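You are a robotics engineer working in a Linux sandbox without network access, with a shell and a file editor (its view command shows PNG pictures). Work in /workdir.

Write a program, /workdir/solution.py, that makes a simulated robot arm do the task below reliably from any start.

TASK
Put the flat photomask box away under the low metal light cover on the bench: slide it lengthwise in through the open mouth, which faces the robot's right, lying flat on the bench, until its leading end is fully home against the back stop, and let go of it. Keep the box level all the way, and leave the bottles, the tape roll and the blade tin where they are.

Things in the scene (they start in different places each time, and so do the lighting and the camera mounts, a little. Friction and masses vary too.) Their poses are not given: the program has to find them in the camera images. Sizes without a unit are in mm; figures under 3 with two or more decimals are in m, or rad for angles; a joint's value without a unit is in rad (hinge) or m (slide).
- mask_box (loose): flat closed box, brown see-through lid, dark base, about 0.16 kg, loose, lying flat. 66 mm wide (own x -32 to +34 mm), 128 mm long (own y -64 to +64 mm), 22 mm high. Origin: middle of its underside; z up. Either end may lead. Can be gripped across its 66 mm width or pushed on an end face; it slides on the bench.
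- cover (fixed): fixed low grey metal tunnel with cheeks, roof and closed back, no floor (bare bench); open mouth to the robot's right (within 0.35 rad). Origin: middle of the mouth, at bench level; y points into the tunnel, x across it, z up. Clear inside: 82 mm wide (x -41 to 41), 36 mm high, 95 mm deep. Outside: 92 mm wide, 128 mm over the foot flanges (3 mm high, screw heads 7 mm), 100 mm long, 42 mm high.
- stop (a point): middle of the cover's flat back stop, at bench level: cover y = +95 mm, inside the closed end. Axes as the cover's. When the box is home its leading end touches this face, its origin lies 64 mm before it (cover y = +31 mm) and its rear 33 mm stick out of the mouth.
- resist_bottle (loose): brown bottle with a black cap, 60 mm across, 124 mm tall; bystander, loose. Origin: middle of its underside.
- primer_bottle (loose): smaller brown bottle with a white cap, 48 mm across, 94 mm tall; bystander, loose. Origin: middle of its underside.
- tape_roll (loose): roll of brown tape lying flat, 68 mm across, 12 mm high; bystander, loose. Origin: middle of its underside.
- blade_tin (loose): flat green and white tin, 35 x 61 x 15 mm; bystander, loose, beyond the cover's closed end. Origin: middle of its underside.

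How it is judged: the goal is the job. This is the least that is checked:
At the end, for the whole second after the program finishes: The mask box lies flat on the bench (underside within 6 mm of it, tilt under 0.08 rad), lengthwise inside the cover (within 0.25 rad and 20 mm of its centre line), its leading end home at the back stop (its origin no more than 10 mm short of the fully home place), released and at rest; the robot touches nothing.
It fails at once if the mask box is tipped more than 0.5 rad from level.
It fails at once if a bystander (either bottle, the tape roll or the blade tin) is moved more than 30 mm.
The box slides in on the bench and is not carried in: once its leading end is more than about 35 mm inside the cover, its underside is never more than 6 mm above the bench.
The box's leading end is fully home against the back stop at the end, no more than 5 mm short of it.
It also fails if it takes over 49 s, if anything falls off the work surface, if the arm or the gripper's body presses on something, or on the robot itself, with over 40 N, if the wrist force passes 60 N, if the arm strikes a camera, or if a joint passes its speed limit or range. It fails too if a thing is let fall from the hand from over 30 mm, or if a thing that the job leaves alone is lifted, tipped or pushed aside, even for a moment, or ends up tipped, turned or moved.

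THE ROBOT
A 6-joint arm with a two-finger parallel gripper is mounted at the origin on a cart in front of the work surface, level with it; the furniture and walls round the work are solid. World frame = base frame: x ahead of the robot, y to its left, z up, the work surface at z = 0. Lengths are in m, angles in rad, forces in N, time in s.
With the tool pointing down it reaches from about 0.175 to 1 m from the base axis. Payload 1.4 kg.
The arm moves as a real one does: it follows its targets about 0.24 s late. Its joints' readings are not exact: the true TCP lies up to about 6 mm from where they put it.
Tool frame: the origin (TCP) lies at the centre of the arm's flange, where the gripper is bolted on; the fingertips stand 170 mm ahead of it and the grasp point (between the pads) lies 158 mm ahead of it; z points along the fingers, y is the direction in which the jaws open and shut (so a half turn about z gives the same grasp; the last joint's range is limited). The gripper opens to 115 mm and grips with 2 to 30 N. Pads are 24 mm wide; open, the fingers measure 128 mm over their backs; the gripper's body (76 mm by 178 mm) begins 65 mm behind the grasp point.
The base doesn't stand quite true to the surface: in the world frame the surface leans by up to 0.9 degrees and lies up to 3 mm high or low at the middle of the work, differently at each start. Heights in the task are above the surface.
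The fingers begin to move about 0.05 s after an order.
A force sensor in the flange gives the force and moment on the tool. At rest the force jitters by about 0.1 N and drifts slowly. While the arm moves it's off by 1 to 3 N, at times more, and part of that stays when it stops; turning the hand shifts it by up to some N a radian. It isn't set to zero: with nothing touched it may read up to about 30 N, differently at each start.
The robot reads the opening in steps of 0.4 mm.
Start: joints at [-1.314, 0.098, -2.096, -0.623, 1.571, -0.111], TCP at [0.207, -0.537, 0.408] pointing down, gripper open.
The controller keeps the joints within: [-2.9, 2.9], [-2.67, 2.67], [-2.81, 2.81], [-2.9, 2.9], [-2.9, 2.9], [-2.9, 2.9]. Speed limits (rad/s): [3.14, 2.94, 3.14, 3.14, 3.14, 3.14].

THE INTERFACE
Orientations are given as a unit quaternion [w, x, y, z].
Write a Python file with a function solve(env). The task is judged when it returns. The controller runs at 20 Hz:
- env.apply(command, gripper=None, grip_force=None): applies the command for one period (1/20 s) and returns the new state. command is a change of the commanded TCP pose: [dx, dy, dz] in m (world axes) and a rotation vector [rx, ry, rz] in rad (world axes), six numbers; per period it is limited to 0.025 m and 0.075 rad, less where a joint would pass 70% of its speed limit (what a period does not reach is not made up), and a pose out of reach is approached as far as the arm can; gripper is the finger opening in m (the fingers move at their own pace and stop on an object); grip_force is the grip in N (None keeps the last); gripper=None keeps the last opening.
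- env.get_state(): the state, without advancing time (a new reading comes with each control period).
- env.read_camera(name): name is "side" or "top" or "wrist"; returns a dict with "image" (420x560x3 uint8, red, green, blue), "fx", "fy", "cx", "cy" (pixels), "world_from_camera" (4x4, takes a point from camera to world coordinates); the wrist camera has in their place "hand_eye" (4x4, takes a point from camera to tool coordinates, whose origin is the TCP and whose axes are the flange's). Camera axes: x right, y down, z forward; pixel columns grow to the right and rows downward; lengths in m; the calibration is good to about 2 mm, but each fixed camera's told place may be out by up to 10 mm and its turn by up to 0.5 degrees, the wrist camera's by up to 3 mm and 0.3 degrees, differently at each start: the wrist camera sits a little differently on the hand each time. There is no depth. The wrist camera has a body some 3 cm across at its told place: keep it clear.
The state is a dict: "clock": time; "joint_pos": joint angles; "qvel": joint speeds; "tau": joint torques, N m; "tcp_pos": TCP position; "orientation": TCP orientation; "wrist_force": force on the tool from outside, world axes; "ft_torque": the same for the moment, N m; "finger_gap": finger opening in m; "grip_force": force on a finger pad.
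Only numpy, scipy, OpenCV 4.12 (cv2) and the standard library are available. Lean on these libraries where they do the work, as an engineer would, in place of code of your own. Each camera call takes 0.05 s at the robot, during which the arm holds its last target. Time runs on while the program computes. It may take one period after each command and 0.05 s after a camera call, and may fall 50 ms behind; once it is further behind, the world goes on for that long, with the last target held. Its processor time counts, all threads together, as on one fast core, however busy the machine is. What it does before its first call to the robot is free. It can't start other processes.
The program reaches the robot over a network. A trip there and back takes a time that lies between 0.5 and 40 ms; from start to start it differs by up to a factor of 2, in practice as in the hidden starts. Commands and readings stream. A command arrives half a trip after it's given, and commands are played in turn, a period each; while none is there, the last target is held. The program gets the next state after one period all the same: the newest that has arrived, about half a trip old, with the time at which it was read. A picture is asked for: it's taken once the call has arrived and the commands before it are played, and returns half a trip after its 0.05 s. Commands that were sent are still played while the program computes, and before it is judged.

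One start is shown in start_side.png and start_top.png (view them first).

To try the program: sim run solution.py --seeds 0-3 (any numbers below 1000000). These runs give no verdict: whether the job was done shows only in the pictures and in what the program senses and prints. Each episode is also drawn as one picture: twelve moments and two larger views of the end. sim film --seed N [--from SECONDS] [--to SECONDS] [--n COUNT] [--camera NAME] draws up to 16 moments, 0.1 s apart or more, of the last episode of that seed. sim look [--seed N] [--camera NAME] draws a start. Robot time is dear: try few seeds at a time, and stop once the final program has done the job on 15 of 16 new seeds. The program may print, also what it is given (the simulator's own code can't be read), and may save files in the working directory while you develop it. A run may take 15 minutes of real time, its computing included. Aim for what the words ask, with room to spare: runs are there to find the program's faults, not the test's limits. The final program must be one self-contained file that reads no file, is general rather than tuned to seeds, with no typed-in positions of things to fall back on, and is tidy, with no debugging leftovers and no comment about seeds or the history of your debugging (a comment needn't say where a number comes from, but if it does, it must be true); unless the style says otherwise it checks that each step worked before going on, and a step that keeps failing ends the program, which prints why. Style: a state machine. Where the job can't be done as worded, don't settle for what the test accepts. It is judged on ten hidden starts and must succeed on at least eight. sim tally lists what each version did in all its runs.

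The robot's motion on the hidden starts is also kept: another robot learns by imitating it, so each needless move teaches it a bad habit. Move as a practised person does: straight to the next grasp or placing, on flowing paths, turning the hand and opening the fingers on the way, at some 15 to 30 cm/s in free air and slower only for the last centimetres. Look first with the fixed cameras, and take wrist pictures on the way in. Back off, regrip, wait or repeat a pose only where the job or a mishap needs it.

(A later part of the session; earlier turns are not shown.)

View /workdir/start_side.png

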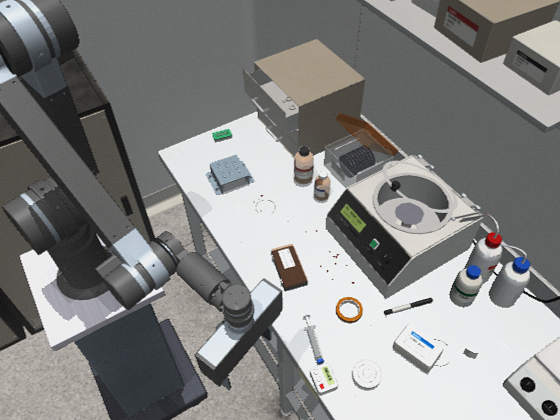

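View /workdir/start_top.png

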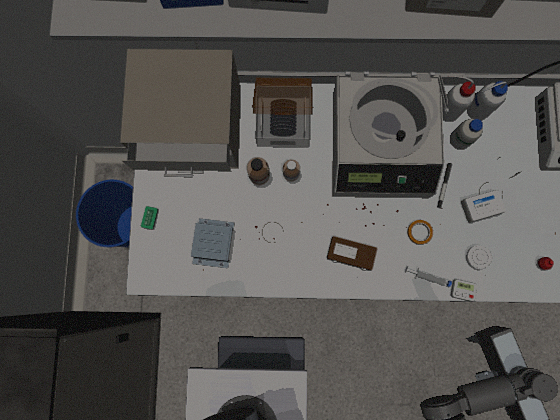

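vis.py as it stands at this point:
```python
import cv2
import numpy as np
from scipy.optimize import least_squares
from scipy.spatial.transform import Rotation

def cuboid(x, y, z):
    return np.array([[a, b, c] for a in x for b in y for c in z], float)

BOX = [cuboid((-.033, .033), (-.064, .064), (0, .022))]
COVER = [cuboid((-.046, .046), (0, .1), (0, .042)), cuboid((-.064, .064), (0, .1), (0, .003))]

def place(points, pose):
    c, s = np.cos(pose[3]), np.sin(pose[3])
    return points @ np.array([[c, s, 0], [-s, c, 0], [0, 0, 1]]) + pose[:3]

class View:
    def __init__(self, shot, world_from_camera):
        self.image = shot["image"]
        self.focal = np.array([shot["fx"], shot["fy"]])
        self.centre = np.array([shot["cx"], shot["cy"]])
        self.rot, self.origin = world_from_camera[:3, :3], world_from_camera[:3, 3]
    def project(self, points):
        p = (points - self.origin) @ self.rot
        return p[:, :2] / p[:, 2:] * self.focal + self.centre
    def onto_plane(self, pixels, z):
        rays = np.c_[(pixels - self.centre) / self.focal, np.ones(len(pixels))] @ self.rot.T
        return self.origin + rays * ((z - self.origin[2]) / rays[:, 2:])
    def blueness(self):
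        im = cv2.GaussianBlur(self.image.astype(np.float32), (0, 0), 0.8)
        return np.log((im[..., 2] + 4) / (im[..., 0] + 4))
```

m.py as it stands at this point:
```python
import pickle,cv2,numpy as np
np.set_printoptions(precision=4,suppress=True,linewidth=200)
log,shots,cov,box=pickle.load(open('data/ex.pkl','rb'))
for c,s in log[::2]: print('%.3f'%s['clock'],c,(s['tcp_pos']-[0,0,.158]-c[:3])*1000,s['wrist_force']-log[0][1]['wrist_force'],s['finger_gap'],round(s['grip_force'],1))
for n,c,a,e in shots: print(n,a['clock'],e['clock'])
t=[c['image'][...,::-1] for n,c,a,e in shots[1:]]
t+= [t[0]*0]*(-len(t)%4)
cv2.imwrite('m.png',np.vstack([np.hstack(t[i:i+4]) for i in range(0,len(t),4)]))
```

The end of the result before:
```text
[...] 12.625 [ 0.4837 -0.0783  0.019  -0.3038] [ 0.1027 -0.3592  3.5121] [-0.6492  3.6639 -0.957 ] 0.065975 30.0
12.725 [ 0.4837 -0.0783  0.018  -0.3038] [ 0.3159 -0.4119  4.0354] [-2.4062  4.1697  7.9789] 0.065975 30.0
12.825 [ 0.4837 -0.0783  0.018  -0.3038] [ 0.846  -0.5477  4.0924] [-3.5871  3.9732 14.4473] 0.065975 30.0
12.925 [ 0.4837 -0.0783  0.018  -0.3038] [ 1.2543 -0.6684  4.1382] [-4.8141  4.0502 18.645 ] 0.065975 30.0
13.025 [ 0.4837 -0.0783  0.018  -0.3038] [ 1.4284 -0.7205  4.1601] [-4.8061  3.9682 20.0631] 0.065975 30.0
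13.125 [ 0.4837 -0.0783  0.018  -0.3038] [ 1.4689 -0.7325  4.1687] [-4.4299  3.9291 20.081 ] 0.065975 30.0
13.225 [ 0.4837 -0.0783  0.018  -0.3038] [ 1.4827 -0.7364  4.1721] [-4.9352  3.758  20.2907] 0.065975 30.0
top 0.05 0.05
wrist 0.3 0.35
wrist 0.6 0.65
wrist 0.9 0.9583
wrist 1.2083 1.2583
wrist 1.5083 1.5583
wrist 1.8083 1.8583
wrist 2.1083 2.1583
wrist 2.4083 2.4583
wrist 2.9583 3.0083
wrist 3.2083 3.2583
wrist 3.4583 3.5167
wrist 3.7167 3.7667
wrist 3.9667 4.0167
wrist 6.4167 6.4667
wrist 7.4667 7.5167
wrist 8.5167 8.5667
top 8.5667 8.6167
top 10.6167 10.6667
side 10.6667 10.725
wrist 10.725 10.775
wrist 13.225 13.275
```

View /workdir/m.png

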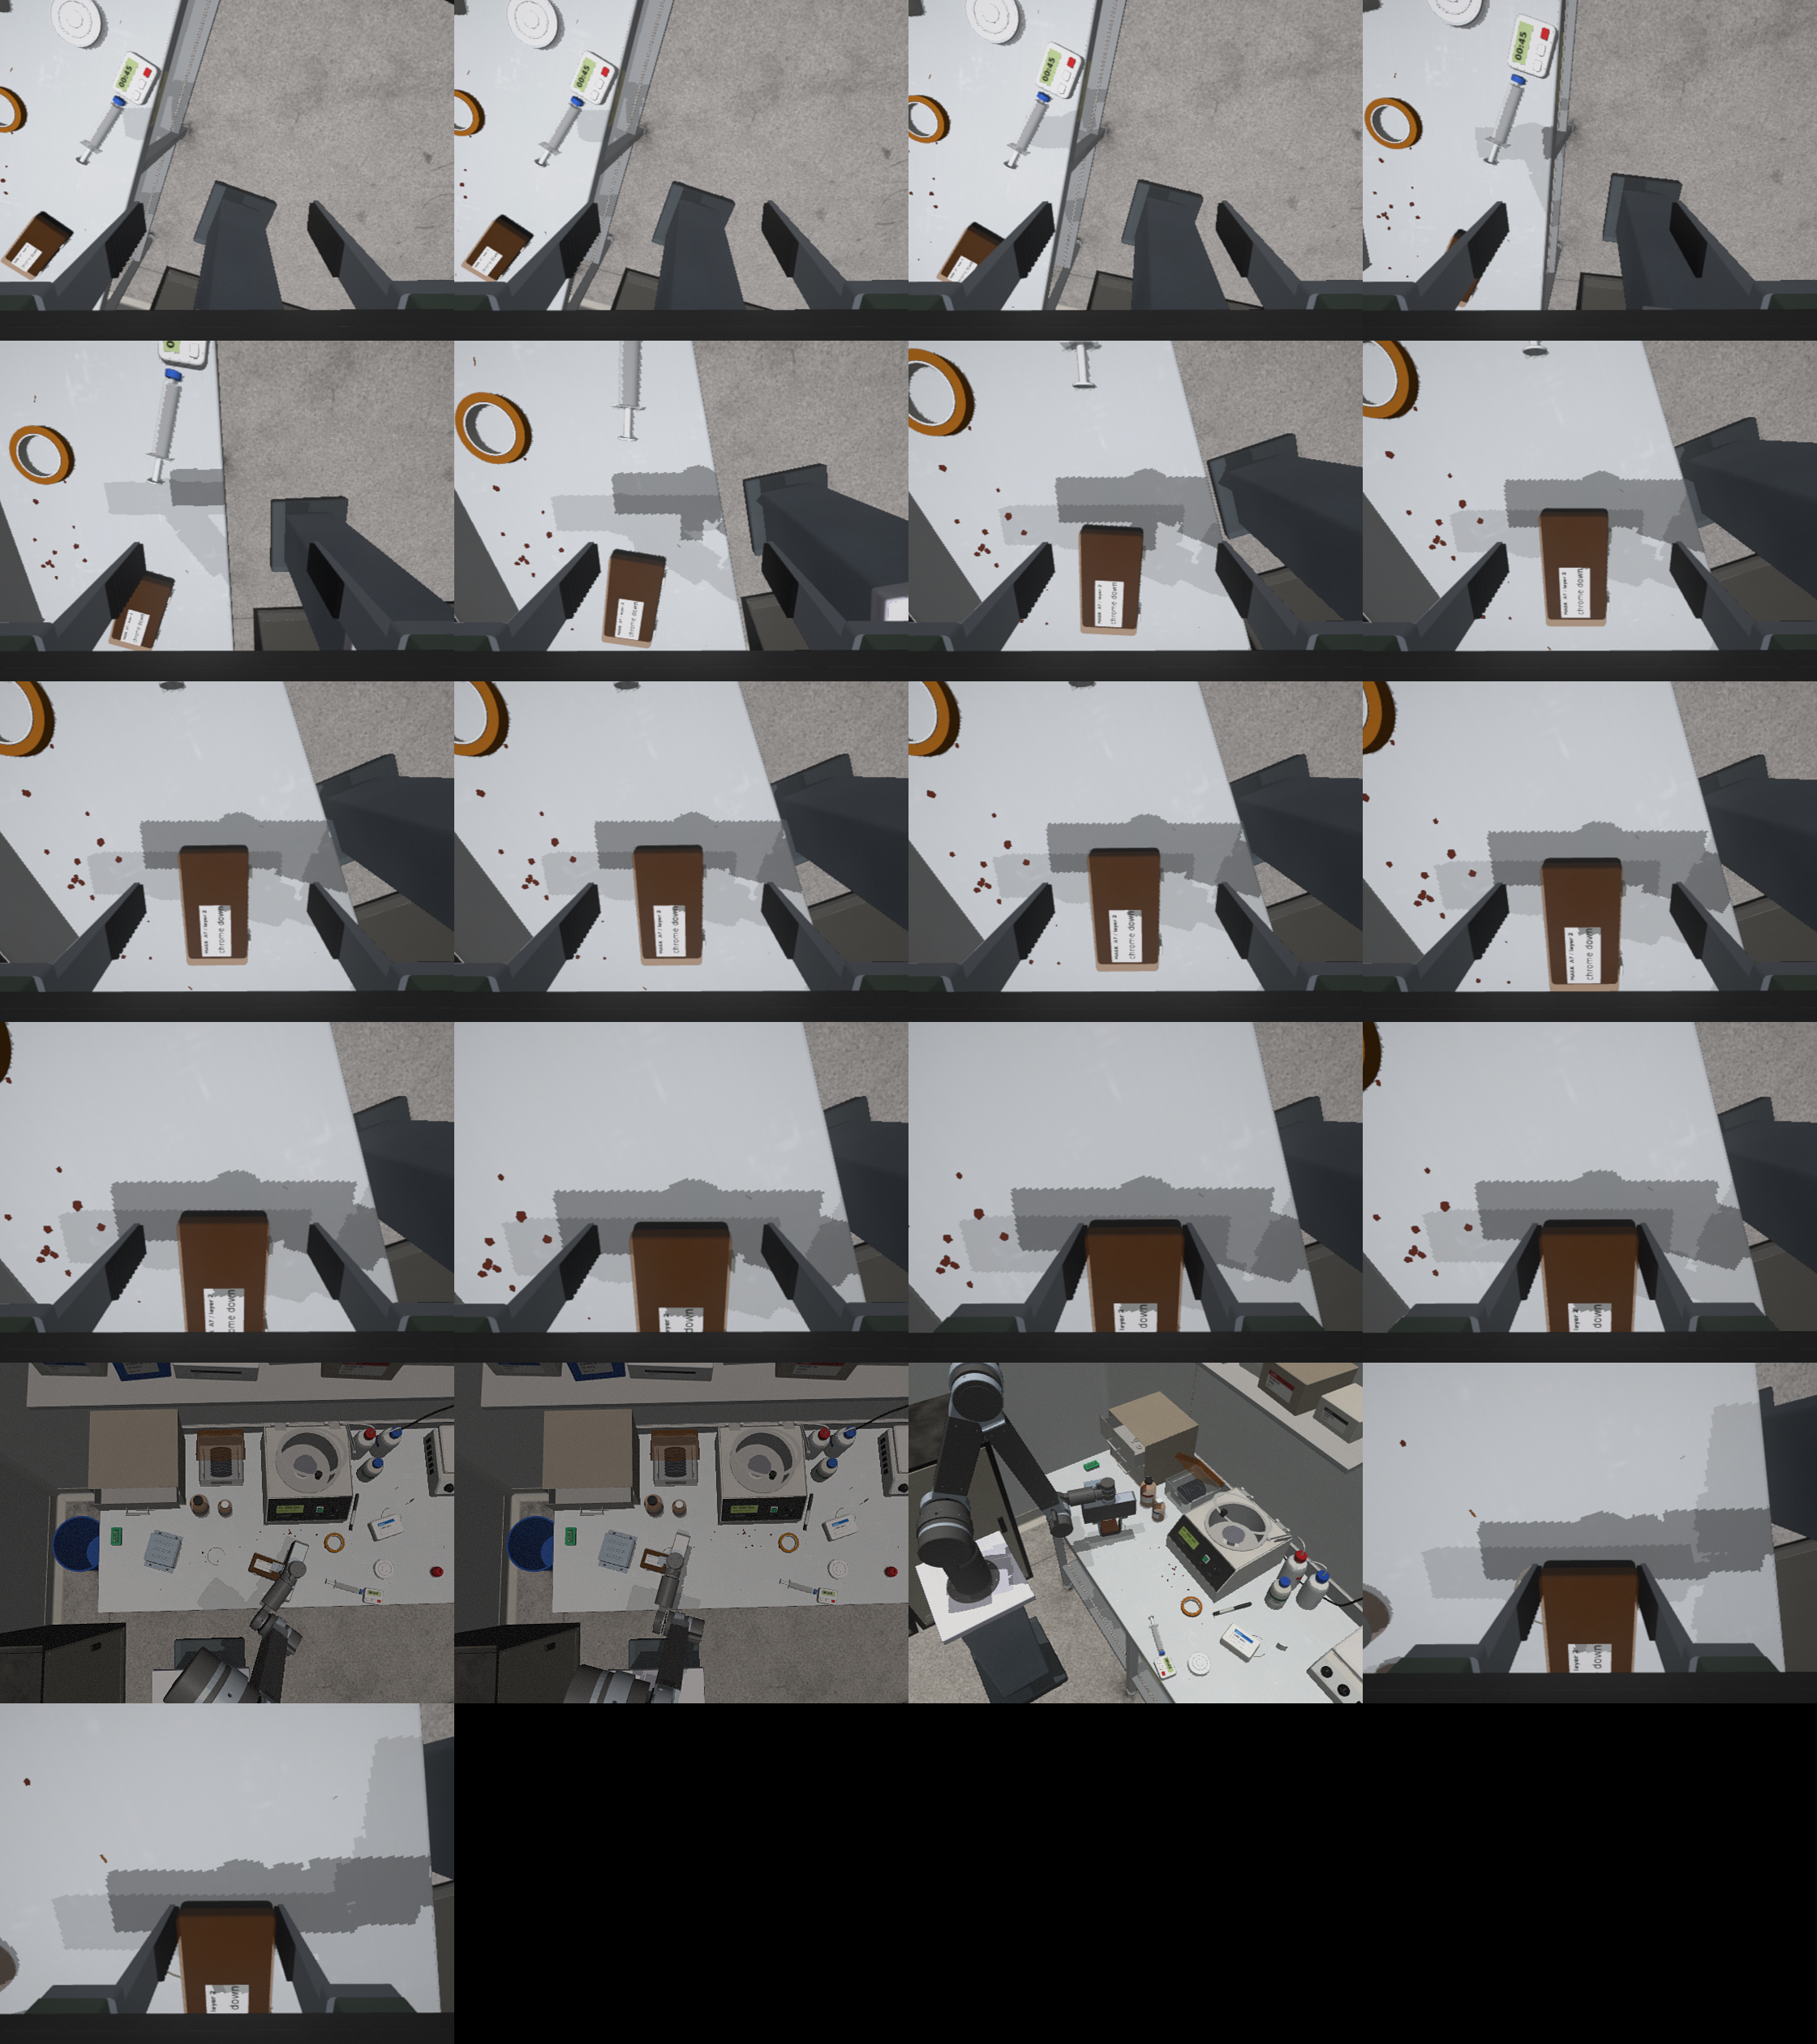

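```bash
cd /workdir; cat > m.py <<'E'
from vis import *
import pickle
log,shots,cov,box=pickle.load(open('data/ex.pkl','rb'))
c=shots[9][1]; v=View(c,c['hand_eye'])
K=3
im=cv2.resize(np.clip((c['image'][...,::-1]/255.)**.6*255,0,255).astype('u1'),None,fx=K,fy=K,interpolation=cv2.INTER_CUBIC)
for sg in (1,-1):
    P=cuboid((-.012,.012),(sg*.0575,sg*.064),(.17,.13))
    for p in v.project(P): cv2.circle(im,tuple(((p+.5)*K).astype(int)),3,(0,0,255),-1)
a=im[180*K:]
c=shots[15][1]
im=cv2.resize(np.clip((c['image'][...,::-1]/255.)**.6*255,0,255).astype('u1'),None,fx=K,fy=K,interpolation=cv2.INTER_CUBIC)
cv2.imwrite('m.png',np.vstack([a,im[220*K:]]))
# bottle clearance
for s in range(24):
    d=pickle.load(open(f'data/s{s}.pkl','rb'))
    v=View(d['top'],d['top']['world_from_camera'])
    b=v.blueness(); b-=np.median(b[190:290,130:450])
    obs=[]
    for k,(m,z) in enumerate(((b>.05,.02),(b<-.12,0))):
        m=cv2.morphologyEx(m.astype('u1'),cv2.MORPH_OPEN,np.ones((3,3)))
        for c in cv2.findContours(m,cv2.RETR_EXTERNAL,cv2.CHAIN_APPROX_NONE)[0]:
            if not 150<cv2.contourArea(c)<3000: continue
            p=v.onto_plane(c[:,0].astype(float),z)
            (x,y),(w,h),a=cv2.minAreaRect((p[:,:2]*1000).astype('f4'))
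            if k==0 and abs(w+h-231)<12 and 400<x<600: cov=np.array([x/1e3,y/1e3,0,np.radians((a+45)%90-45)])
            if k==1 and 600<x<750 and -200<y<100: obs.append(p)
    cov[:3]=place(np.array([[0,-.05,0]]),cov)[0]
    o=np.vstack(obs); l=place(o-cov[:3],np.r_[0,0,0,-cov[3]])
    cl=[np.hypot(np.maximum(abs(l[:,0])-.089,0),np.maximum(abs(l[:,1]-y)-.038,0)).min() for y in (-.16,-.125,-.07,-.02)]
    print(s,cov.round(3),[(p[:,0].min().round(3).item(),p[:,1].mean().round(3).item()) for p in obs],np.round(cl,3))
E
python3 m.py
```

View /workdir/m.png

```text
0 [ 0.516  0.049  0.    -0.352] [(0.668, -0.002), (0.667, -0.112)] [0.11  0.106 0.079 0.07 ]
1 [0.494 0.127 0.    0.318] [(0.653, -0.004)] [0.019 0.024 0.06  0.105]
2 [ 0.497  0.054  0.    -0.289] [(0.662, -0.095)] [0.115 0.109 0.109 0.113]
3 [0.478 0.036 0.    0.057] [(0.664, -0.023), (0.66, -0.107)] [0.085 0.085 0.093 0.095]
4 [ 0.519  0.074  0.    -0.304] [(0.66, -0.004)] [0.107 0.085 0.067 0.066]
5 [ 0.517  0.101  0.    -0.164] [(0.653, -0.093)] [0.077 0.078 0.093 0.122]
6 [ 0.503  0.052  0.    -0.088] [(0.657, -0.093)] [0.077 0.077 0.078 0.095]
7 [ 0.51   0.112  0.    -0.192] [(0.671, -0.008)] [0.097 0.091 0.089 0.09 ]
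8 [ 0.501  0.063  0.    -0.192] [(0.653, -0.113)] [0.095 0.095 0.098 0.115]
9 [0.531 0.053 0.    0.188] [(0.653, -0.091)] [0.003 0.004 0.041 0.088]
10 [ 0.527  0.046  0.    -0.242] [(0.661, 0.006)] [0.111 0.085 0.055 0.049]
11 [ 0.469  0.069  0.    -0.324] [(0.659, -0.005)] [0.157 0.136 0.116 0.11 ]
12 [ 0.489  0.122  0.    -0.231] [(0.671, 0.008)] [0.125 0.115 0.111 0.111]
13 [ 0.531  0.113  0.    -0.172] [(0.674, 0.009)] [0.082 0.071 0.069 0.07 ]
14 [0.515 0.066 0.    0.26 ] [(0.651, 0.006)] [0.027 0.024 0.024 0.042]
15 [ 0.512  0.108  0.    -0.316] [(0.66, 0.009)] [0.109 0.091 0.083 0.083]
16 [ 0.5    0.057  0.    -0.095] [(0.648, -0.104), (0.639, -0.008)] [0.073 0.062 0.056 0.056]
17 [ 0.511  0.043  0.    -0.086] [(0.658, -0.012)] [0.092 0.073 0.062 0.062]
18 [ 0.499  0.1    0.    -0.291] [(0.671, -0.085), (0.663, -0.006)] [0.119 0.105 0.095 0.095]
19 [ 0.504  0.125  0.    -0.298] [(0.666, 0.015)] [0.115 0.103 0.095 0.095]
20 [0.485 0.058 0.    0.008] [(0.652, -0.121)] [0.076 0.08  0.099 0.131]
21 [ 0.527  0.093  0.    -0.289] [(0.685, -0.098)] [0.116 0.116 0.117 0.132]
22 [0.492 0.038 0.    0.105] [(0.643, -0.009)] [0.071 0.059 0.056 0.057]
23 [ 0.515  0.08   0.    -0.282] [(0.669, -0.014)] [0.109 0.093 0.083 0.083]
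```

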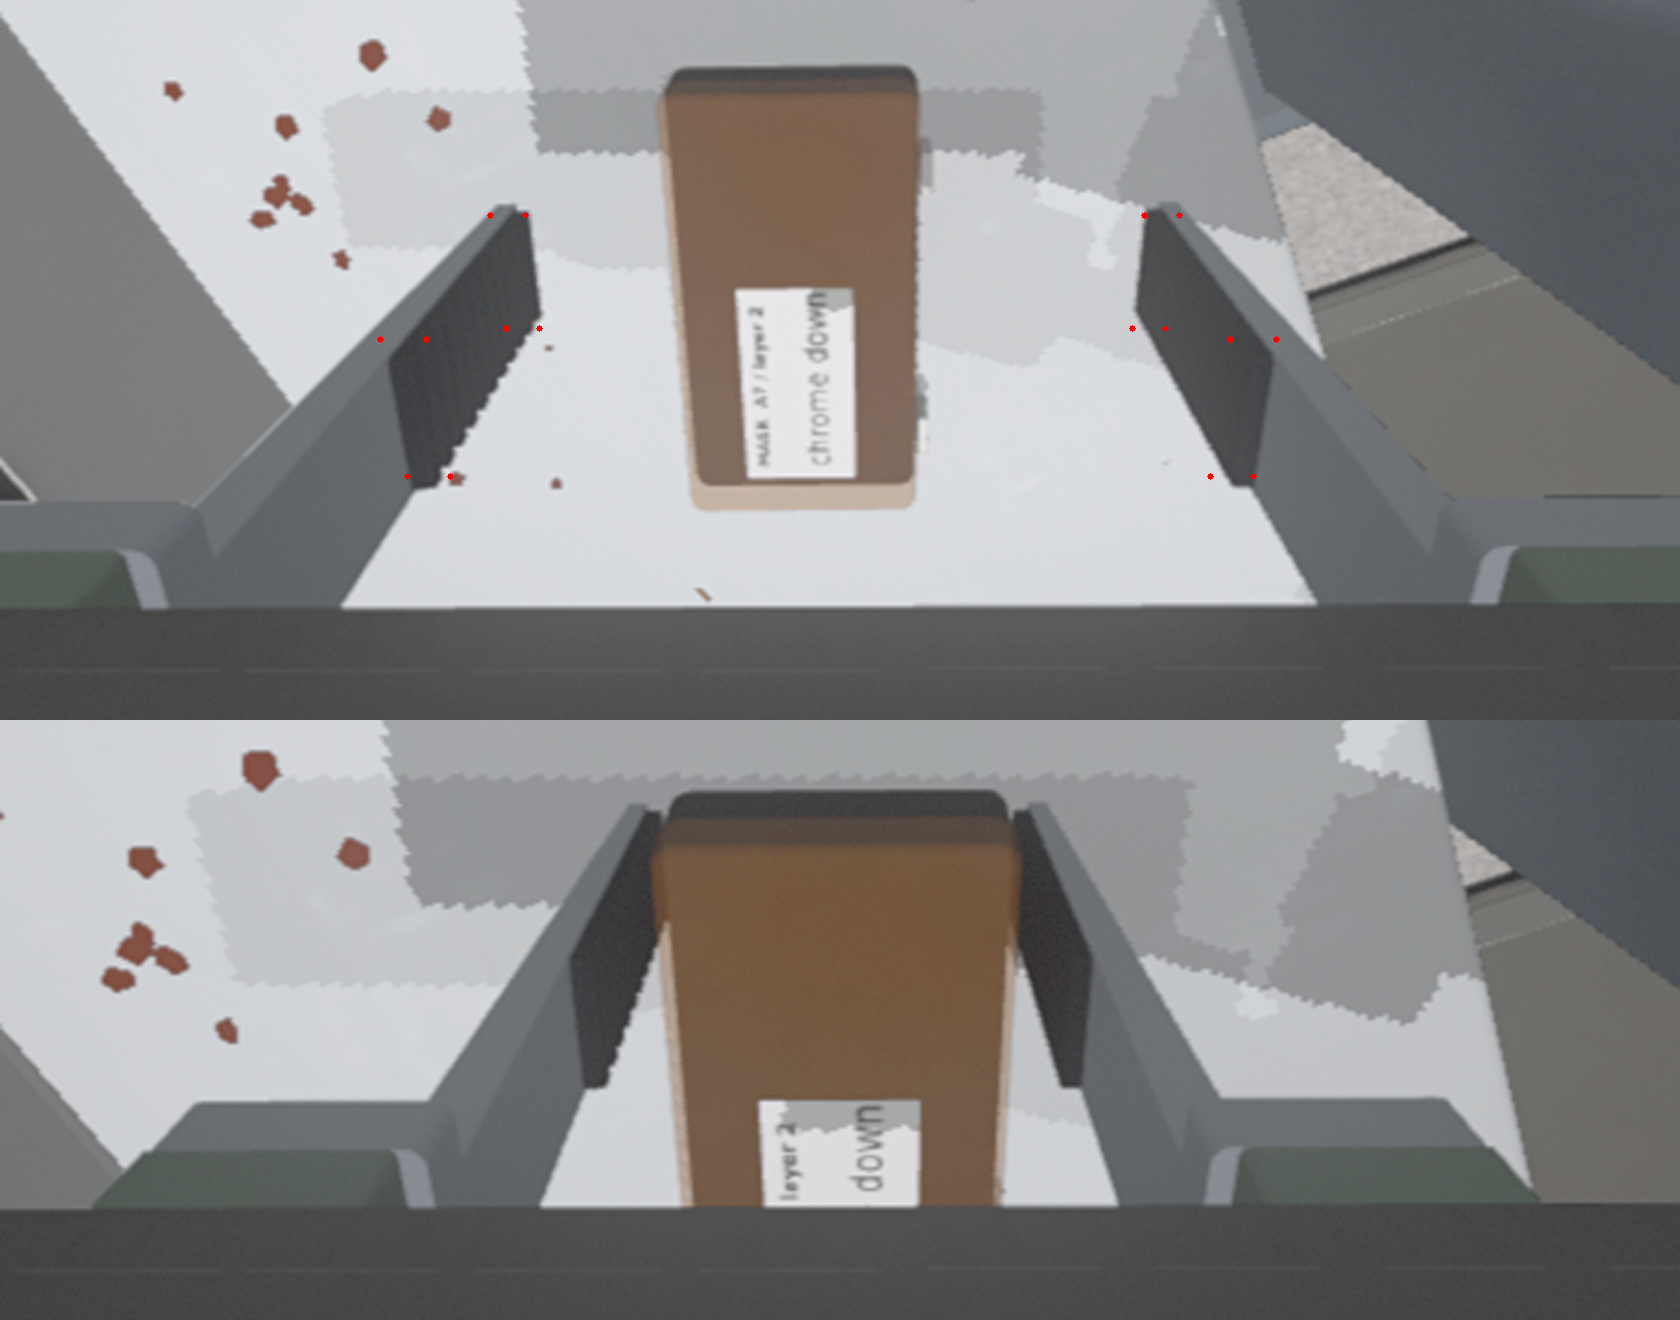

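```bash
cd /workdir; cat > vis2.py <<'E'
from vis import *
def outline(view, solids, pose, spacing=3.0):
    hulls, edges = [], []
    for k, solid in enumerate(solids):
        pixels = view.project(place(solid, pose)).astype(np.float32)
        ring = cv2.convexHull(pixels, returnPoints=False).ravel()
        hulls.append(pixels[ring])
        for i, j in zip(ring, np.roll(ring, -1)):
            along = pixels[j] - pixels[i]
            length = np.linalg.norm(along)
            if length > 10:
                u = np.linspace(.12, .88, min(int(length / spacing), 25))[:, None]
                edges.append((k, solid[i] + u * (solid[j] - solid[i]), np.array([along[1], -along[0]]) / length))
    points, normals = [], []
    for k, edge, normal in edges:
        for point, pixel in zip(edge, view.project(place(edge, pose)) + 2 * normal):
            if all(cv2.pointPolygonTest(h, tuple(pixel), False) < 0 for n, h in enumerate(hulls) if n != k):
                points.append(point); normals.append(normal)
    return np.array(points), np.array(normals)

def fit(view, shade, solids, pose, free, reaches, min_step, keep=None, dbg=None):
    pose = np.array(pose, float)
    for reach in reaches:
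        points, normals = outline(view, solids, pose)
        if keep is not None:
            k=keep(points); points,normals=points[k],normals[k]
        steps = np.arange(-reach - 1, reach + 1.01, .25)
        start = view.project(place(points, pose))
        grid = (start[:, None] + steps[:, None] * normals[:, None]).astype(np.float32)
        profile = cv2.remap(shade, grid, None, cv2.INTER_LINEAR, borderMode=cv2.BORDER_REPLICATE)
        rise = profile[:, 8:] - profile[:, :-8]
        seen = rise.max(1) > min_step
        w=np.maximum(rise-.7*rise.max(1,keepdims=True),0)+1e-12
        w*=abs(steps[4:-4]-steps[4:-4][rise.argmax(1)][:,None])<1.5
        found = start + normals * (w@steps[4:-4]/w.sum(1))[:, None]
        def miss(values):
            pose[free] = values
            return ((view.project(place(points[seen], pose)) - found[seen]) * normals[seen]).sum(1)
        r = least_squares(miss, pose[free], loss="cauchy", f_scale=max(reach / 5,.5), x_scale=.01, max_nfev=8,xtol=1e-4)
        m=miss(r.x)
    if dbg is not None: dbg.append((view.project(place(points,pose)),found[seen]))
    return pose, (abs(m) < 1).sum() / len(points), np.median(abs(m))
def logg(v): return np.log(cv2.GaussianBlur(v.image[...,2].astype('f4'),(0,0),.8)+20)
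def tool(s):
    T=np.eye(4); T[:3,:3]=Rotation.from_quat(s['orientation'],scalar_first=True).as_matrix(); T[:3,3]=s['tcp_pos']; return T
E
cat > m.py <<'E'
from vis2 import *
import pickle,time
np.set_printoptions(precision=4,suppress=True,linewidth=200)
log,shots,cov,box=pickle.load(open('data/ex.pkl','rb'))
print(box)
for H in (.010,.012,.014):
  BASE=[cuboid((-.032,.032),(-.064,.064),(0,H))]
  for n,c,a,e in shots[6:15]:
    o=[]
    for s in (a,e):
        v=View(c,tool(s)@c['hand_eye']); t=time.process_time()
        o.append(fit(v,logg(v),BASE,box+[0,0,.005,0],[0,1,2,3],(14,5,2),.2))
    print(H,round(e['tcp_pos'][2]-.158,3),*o[0],*o[1],round(time.process_time()-t,3))
ims=[]
def pads(g,w=.011): return [cuboid((-w,w),(sg*g/2,sg*(g/2+.003)),(.125,.17)) for sg in(1,-1)]
R=[]
for c in [shots[9][1],shots[12][1]]+[pickle.load(open(f'data/s{s}.pkl','rb'))['wrist'] for s in range(24)]:
    v=View(c,c['hand_eye']); d=[]
    p,q,m=fit(v,logg(v),pads(.115),np.zeros(4),[0,1,2],(9,4,2),.15,dbg=d); R.append(p)
    print(p*1000,q,m)
    im=cv2.resize((255*(c['image'][...,::-1]/255)**.6).astype('u1'),None,fx=2,fy=2)
    for P,col in zip(d[0],((0,0,255),(0,255,0))):
        for p in P: cv2.circle(im,tuple(((p+.5)*2).astype(int)),1,col,-1)
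    ims.append(im[460:740,200:920])
print(np.mean(R,0),np.std(R,0))
cv2.imwrite('m.png',np.vstack([np.hstack(ims[i:i+2]) for i in range(0,8,2)]))
E
python3 m.py
```

View /workdir/m.png

```text
[ 0.4731 -0.2411  0.     -0.3855]
0.01 0.127 [ 0.4709 -0.2423  0.0073 -0.3831] 0.7555555555555555 0.1191457795536605 [ 0.4814 -0.2359  0.002  -0.4086] 0.7555555555555555 0.1388489690902724 0.037
0.01 0.103 [ 0.4719 -0.2416  0.0057 -0.3856] 0.8958333333333334 0.2764971220968643 [ 0.4775 -0.2371  0.0018 -0.4002] 0.90625 0.36018951812746064 0.054
0.01 0.093 [ 0.4731 -0.241   0.003  -0.3844] 0.7653061224489796 0.1628121810705191 [ 0.4747 -0.24    0.0023 -0.3886] 0.7653061224489796 0.1672998960604804 0.037
0.01 0.091 [ 0.4732 -0.241   0.0028 -0.3849] 0.7755102040816326 0.19674791820217746 [ 0.4732 -0.2409  0.0028 -0.385 ] 0.7755102040816326 0.19657306515608697 0.044
0.01 0.091 [ 0.4732 -0.241   0.0028 -0.3853] 0.7551020408163265 0.2002502810376301 [ 0.4734 -0.2411  0.0024 -0.3853] 0.7551020408163265 0.19511364694778804 0.053
0.01 0.079 [ 0.4729 -0.241   0.0032 -0.3862] 0.8484848484848485 0.23081826887703208 [ 0.4739 -0.2418 -0.0013 -0.3849] 0.8484848484848485 0.23442767369048612 0.047
0.01 0.054 [ 0.472  -0.2416  0.0058 -0.3826] 0.7 0.1038978972984151 [ 0.473  -0.2424  0.0007 -0.3817] 0.7 0.10176057600251939 0.045
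0.01 0.034 [ 0.4721 -0.2416  0.0053 -0.3817] 0.63 0.10129218277795499 [ 0.4725 -0.2421  0.0029 -0.3815] 0.63 0.09394222719818719 0.048
0.01 0.019 [ 0.4723 -0.2413  0.0045 -0.3834] 0.59 0.0563923246269564 [ 0.4722 -0.2412  0.0048 -0.3829] 0.59 0.06074598043739715 0.046
0.012 0.127 [ 0.4667 -0.2459  0.0165 -0.3826] 0.75 0.1679260659394837 [ 0.4817 -0.2352  0.0008 -0.4085] 0.7555555555555555 0.09432461587512792 0.056
0.012 0.103 [ 0.4687 -0.2439  0.0144 -0.3855] 0.7551020408163265 0.16094845644914652 [ 0.4739 -0.2396  0.0114 -0.3997] 0.7653061224489796 0.14349028810724845 0.055
0.012 0.093 [ 0.4738 -0.2401 -0.0002 -0.3843] 0.7448979591836735 0.1282525959090341 [ 0.4754 -0.2392 -0.0009 -0.3887] 0.7448979591836735 0.12583450054414586 0.048
0.012 0.091 [ 0.4738 -0.2402 -0.0003 -0.3853] 0.7448979591836735 0.17968651735196156 [ 0.4738 -0.2402 -0.0003 -0.385 ] 0.7448979591836735 0.1672004483054037 0.041
0.012 0.091 [ 0.4738 -0.2402 -0.0003 -0.3853] 0.7448979591836735 0.15879518919058183 [ 0.4741 -0.2404 -0.0008 -0.3854] 0.7448979591836735 0.17112724508846855 0.043
0.012 0.079 [ 0.4736 -0.2403  0.0001 -0.3859] 0.7373737373737373 0.16460102536548862 [ 0.4746 -0.2411 -0.0043 -0.3847] 0.7272727272727273 0.16234948408599906 0.051
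0.012 0.054 [ 0.4723 -0.241   0.0038 -0.3829] 0.69 0.08896232679710757 [ 0.4733 -0.2418 -0.0013 -0.3819] 0.69 0.09328757907755603 0.04
0.012 0.034 [ 0.4724 -0.2408  0.0033 -0.3818] 0.63 0.0893428595140621 [ 0.4728 -0.2414  0.0009 -0.3813] 0.63 0.0893098456360999 0.046
0.012 0.019 [ 0.4727 -0.2404  0.0024 -0.3828] 0.5754716981132075 0.059698038496069125 [ 0.4725 -0.2403  0.0027 -0.3824] 0.5754716981132075 0.07045690577172094 0.044
0.014 0.127 [ 0.4679 -0.2441  0.0125 -0.3828] 0.7608695652173914 0.15059489420668204 [ 0.4784 -0.2377  0.0074 -0.4078] 0.7608695652173914 0.16129118381503854 0.054
0.014 0.103 [ 0.4695 -0.2428  0.0111 -0.3851] 0.7525773195876289 0.1534328513355525 [ 0.4747 -0.2385  0.0082 -0.3976] 0.7628865979381443 0.15513879947258807 0.049
0.014 0.093 [ 0.4744 -0.2393 -0.0032 -0.3845] 0.7448979591836735 0.11873310987851389 [ 0.476  -0.2384 -0.0039 -0.3889] 0.7448979591836735 0.12485615242562356 0.051
0.014 0.091 [ 0.4744 -0.2395 -0.0033 -0.3851] 0.7448979591836735 0.13990153673417116 [ 0.4744 -0.2395 -0.0033 -0.3861] 0.7448979591836735 0.1564420233378156 0.042
0.014 0.091 [ 0.4744 -0.2395 -0.0033 -0.3852] 0.7448979591836735 0.13619002717847684 [ 0.4746 -0.2397 -0.0037 -0.3848] 0.7448979591836735 0.15475994016336186 0.045
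0.014 0.079 [ 0.4742 -0.2395 -0.0029 -0.3868] 0.7373737373737373 0.12359920329744611 [ 0.4752 -0.2403 -0.0074 -0.3846] 0.7373737373737373 0.13000098540322774 0.059
0.014 0.054 [ 0.4725 -0.2404  0.0021 -0.3835] 0.68 0.06793507419583422 [ 0.4735 -0.2412 -0.003  -0.3825] 0.68 0.06948967453457644 0.044
0.014 0.034 [ 0.4727 -0.2401  0.0013 -0.3826] 0.6116504854368932 0.08856533966682321 [ 0.4731 -0.2406 -0.0011 -0.3823] 0.6116504854368932 0.0874411111770709 0.049
0.014 0.019 [ 0.473  -0.2395  0.0003 -0.3835] 0.5981308411214953 0.05338854536017022 [ 0.4729 -0.2394  0.0007 -0.383 ] 0.5981308411214953 0.059996166877697835 0.054
[ 1.9218  0.5574 -0.7995  0.    ] 0.9701492537313433 0.32737017862363677
[ 1.9097  0.5546 -0.7996  0.    ] 0.9552238805970149 0.3250760584800858
[-0.4902  1.399  -3.8745  0.    ] 0.7898550724637681 0.3509280219345765
[ 0.2055 -1.4914 -3.5661  0.    ] 0.9197080291970803 0.38788765654830726
[-1.0045  0.8526 -2.6386  0.    ] 0.875 0.3798649120886034
[ 1.3028  0.5312 -4.1914  0.    ] 0.7785714285714286 0.2668006674888965
[ 1.8903  0.553  -0.749   0.    ] 0.9552238805970149 0.33596793462243113
[ 3.2023  1.1516 -1.6186  0.    ] 0.7851851851851852 0.27970841314171385
[ 1.1395  1.3804 -5.1975  0.    ] 0.7588652482269503 0.2647914608712693
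[ 1.0283 -0.3401 -3.6298  0.    ] 0.7753623188405797 0.34197066826635036
[ 0.558  -0.6003 -3.6243  0.    ] 0.8405797101449275 0.42601751918968733
[ 1.4799  1.6889 -3.8736  0.    ] 0.8920863309352518 0.2980344172673588
[-0.6994 -1.445  -1.5237  0.    ] 0.7573529411764706 0.3480821627549593
[-1.246   1.3118 -2.0232  0.    ] 0.7851851851851852 0.29783442452229447
[ 2.1295  0.1786 -4.8232  0.    ] 0.75 0.2487589551313024
[ 1.2932  1.9647 -4.312   0.    ] 0.8928571428571429 0.34737888734361755
[ 0.1167  1.209  -3.6351  0.    ] 0.9124087591240876 0.27364519933654496
[ 2.0246 -2.2622 -5.1019  0.    ] 0.9285714285714286 0.21825452712076215
[ 0.0001 -0.0712 -4.8398  0.    ] 0.9 0.2604794495478375
[ 3.0925 -0.0759 -4.7896  0.    ] 0.8785714285714286 0.4868699691504095
[-0.4996  0.846  -5.0384  0.    ] 0.8 0.348175251689354
[ 0.8859 -1.1587 -3.0284  0.    ] 0.8321167883211679 0.3224333010936085
[ 1.5812  0.632  -4.1577  0.    ] 0.9642857142857143 0.3819641209294834
[ 2.2124  0.5415 -3.6845  0.    ] 0.8115942028985508 0.26259252533695165
[ 0.0163  0.8705 -1.9661  0.    ] 0.7703703703703704 0.3475960615504876
[ 0.5702  0.7006 -5.4031  0.    ] 0.8156028368794326 0.3105419876174468
[ 0.0009  0.0004 -0.0034  0.    ] [0.0012 0.001  0.0014 0.    ]
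```

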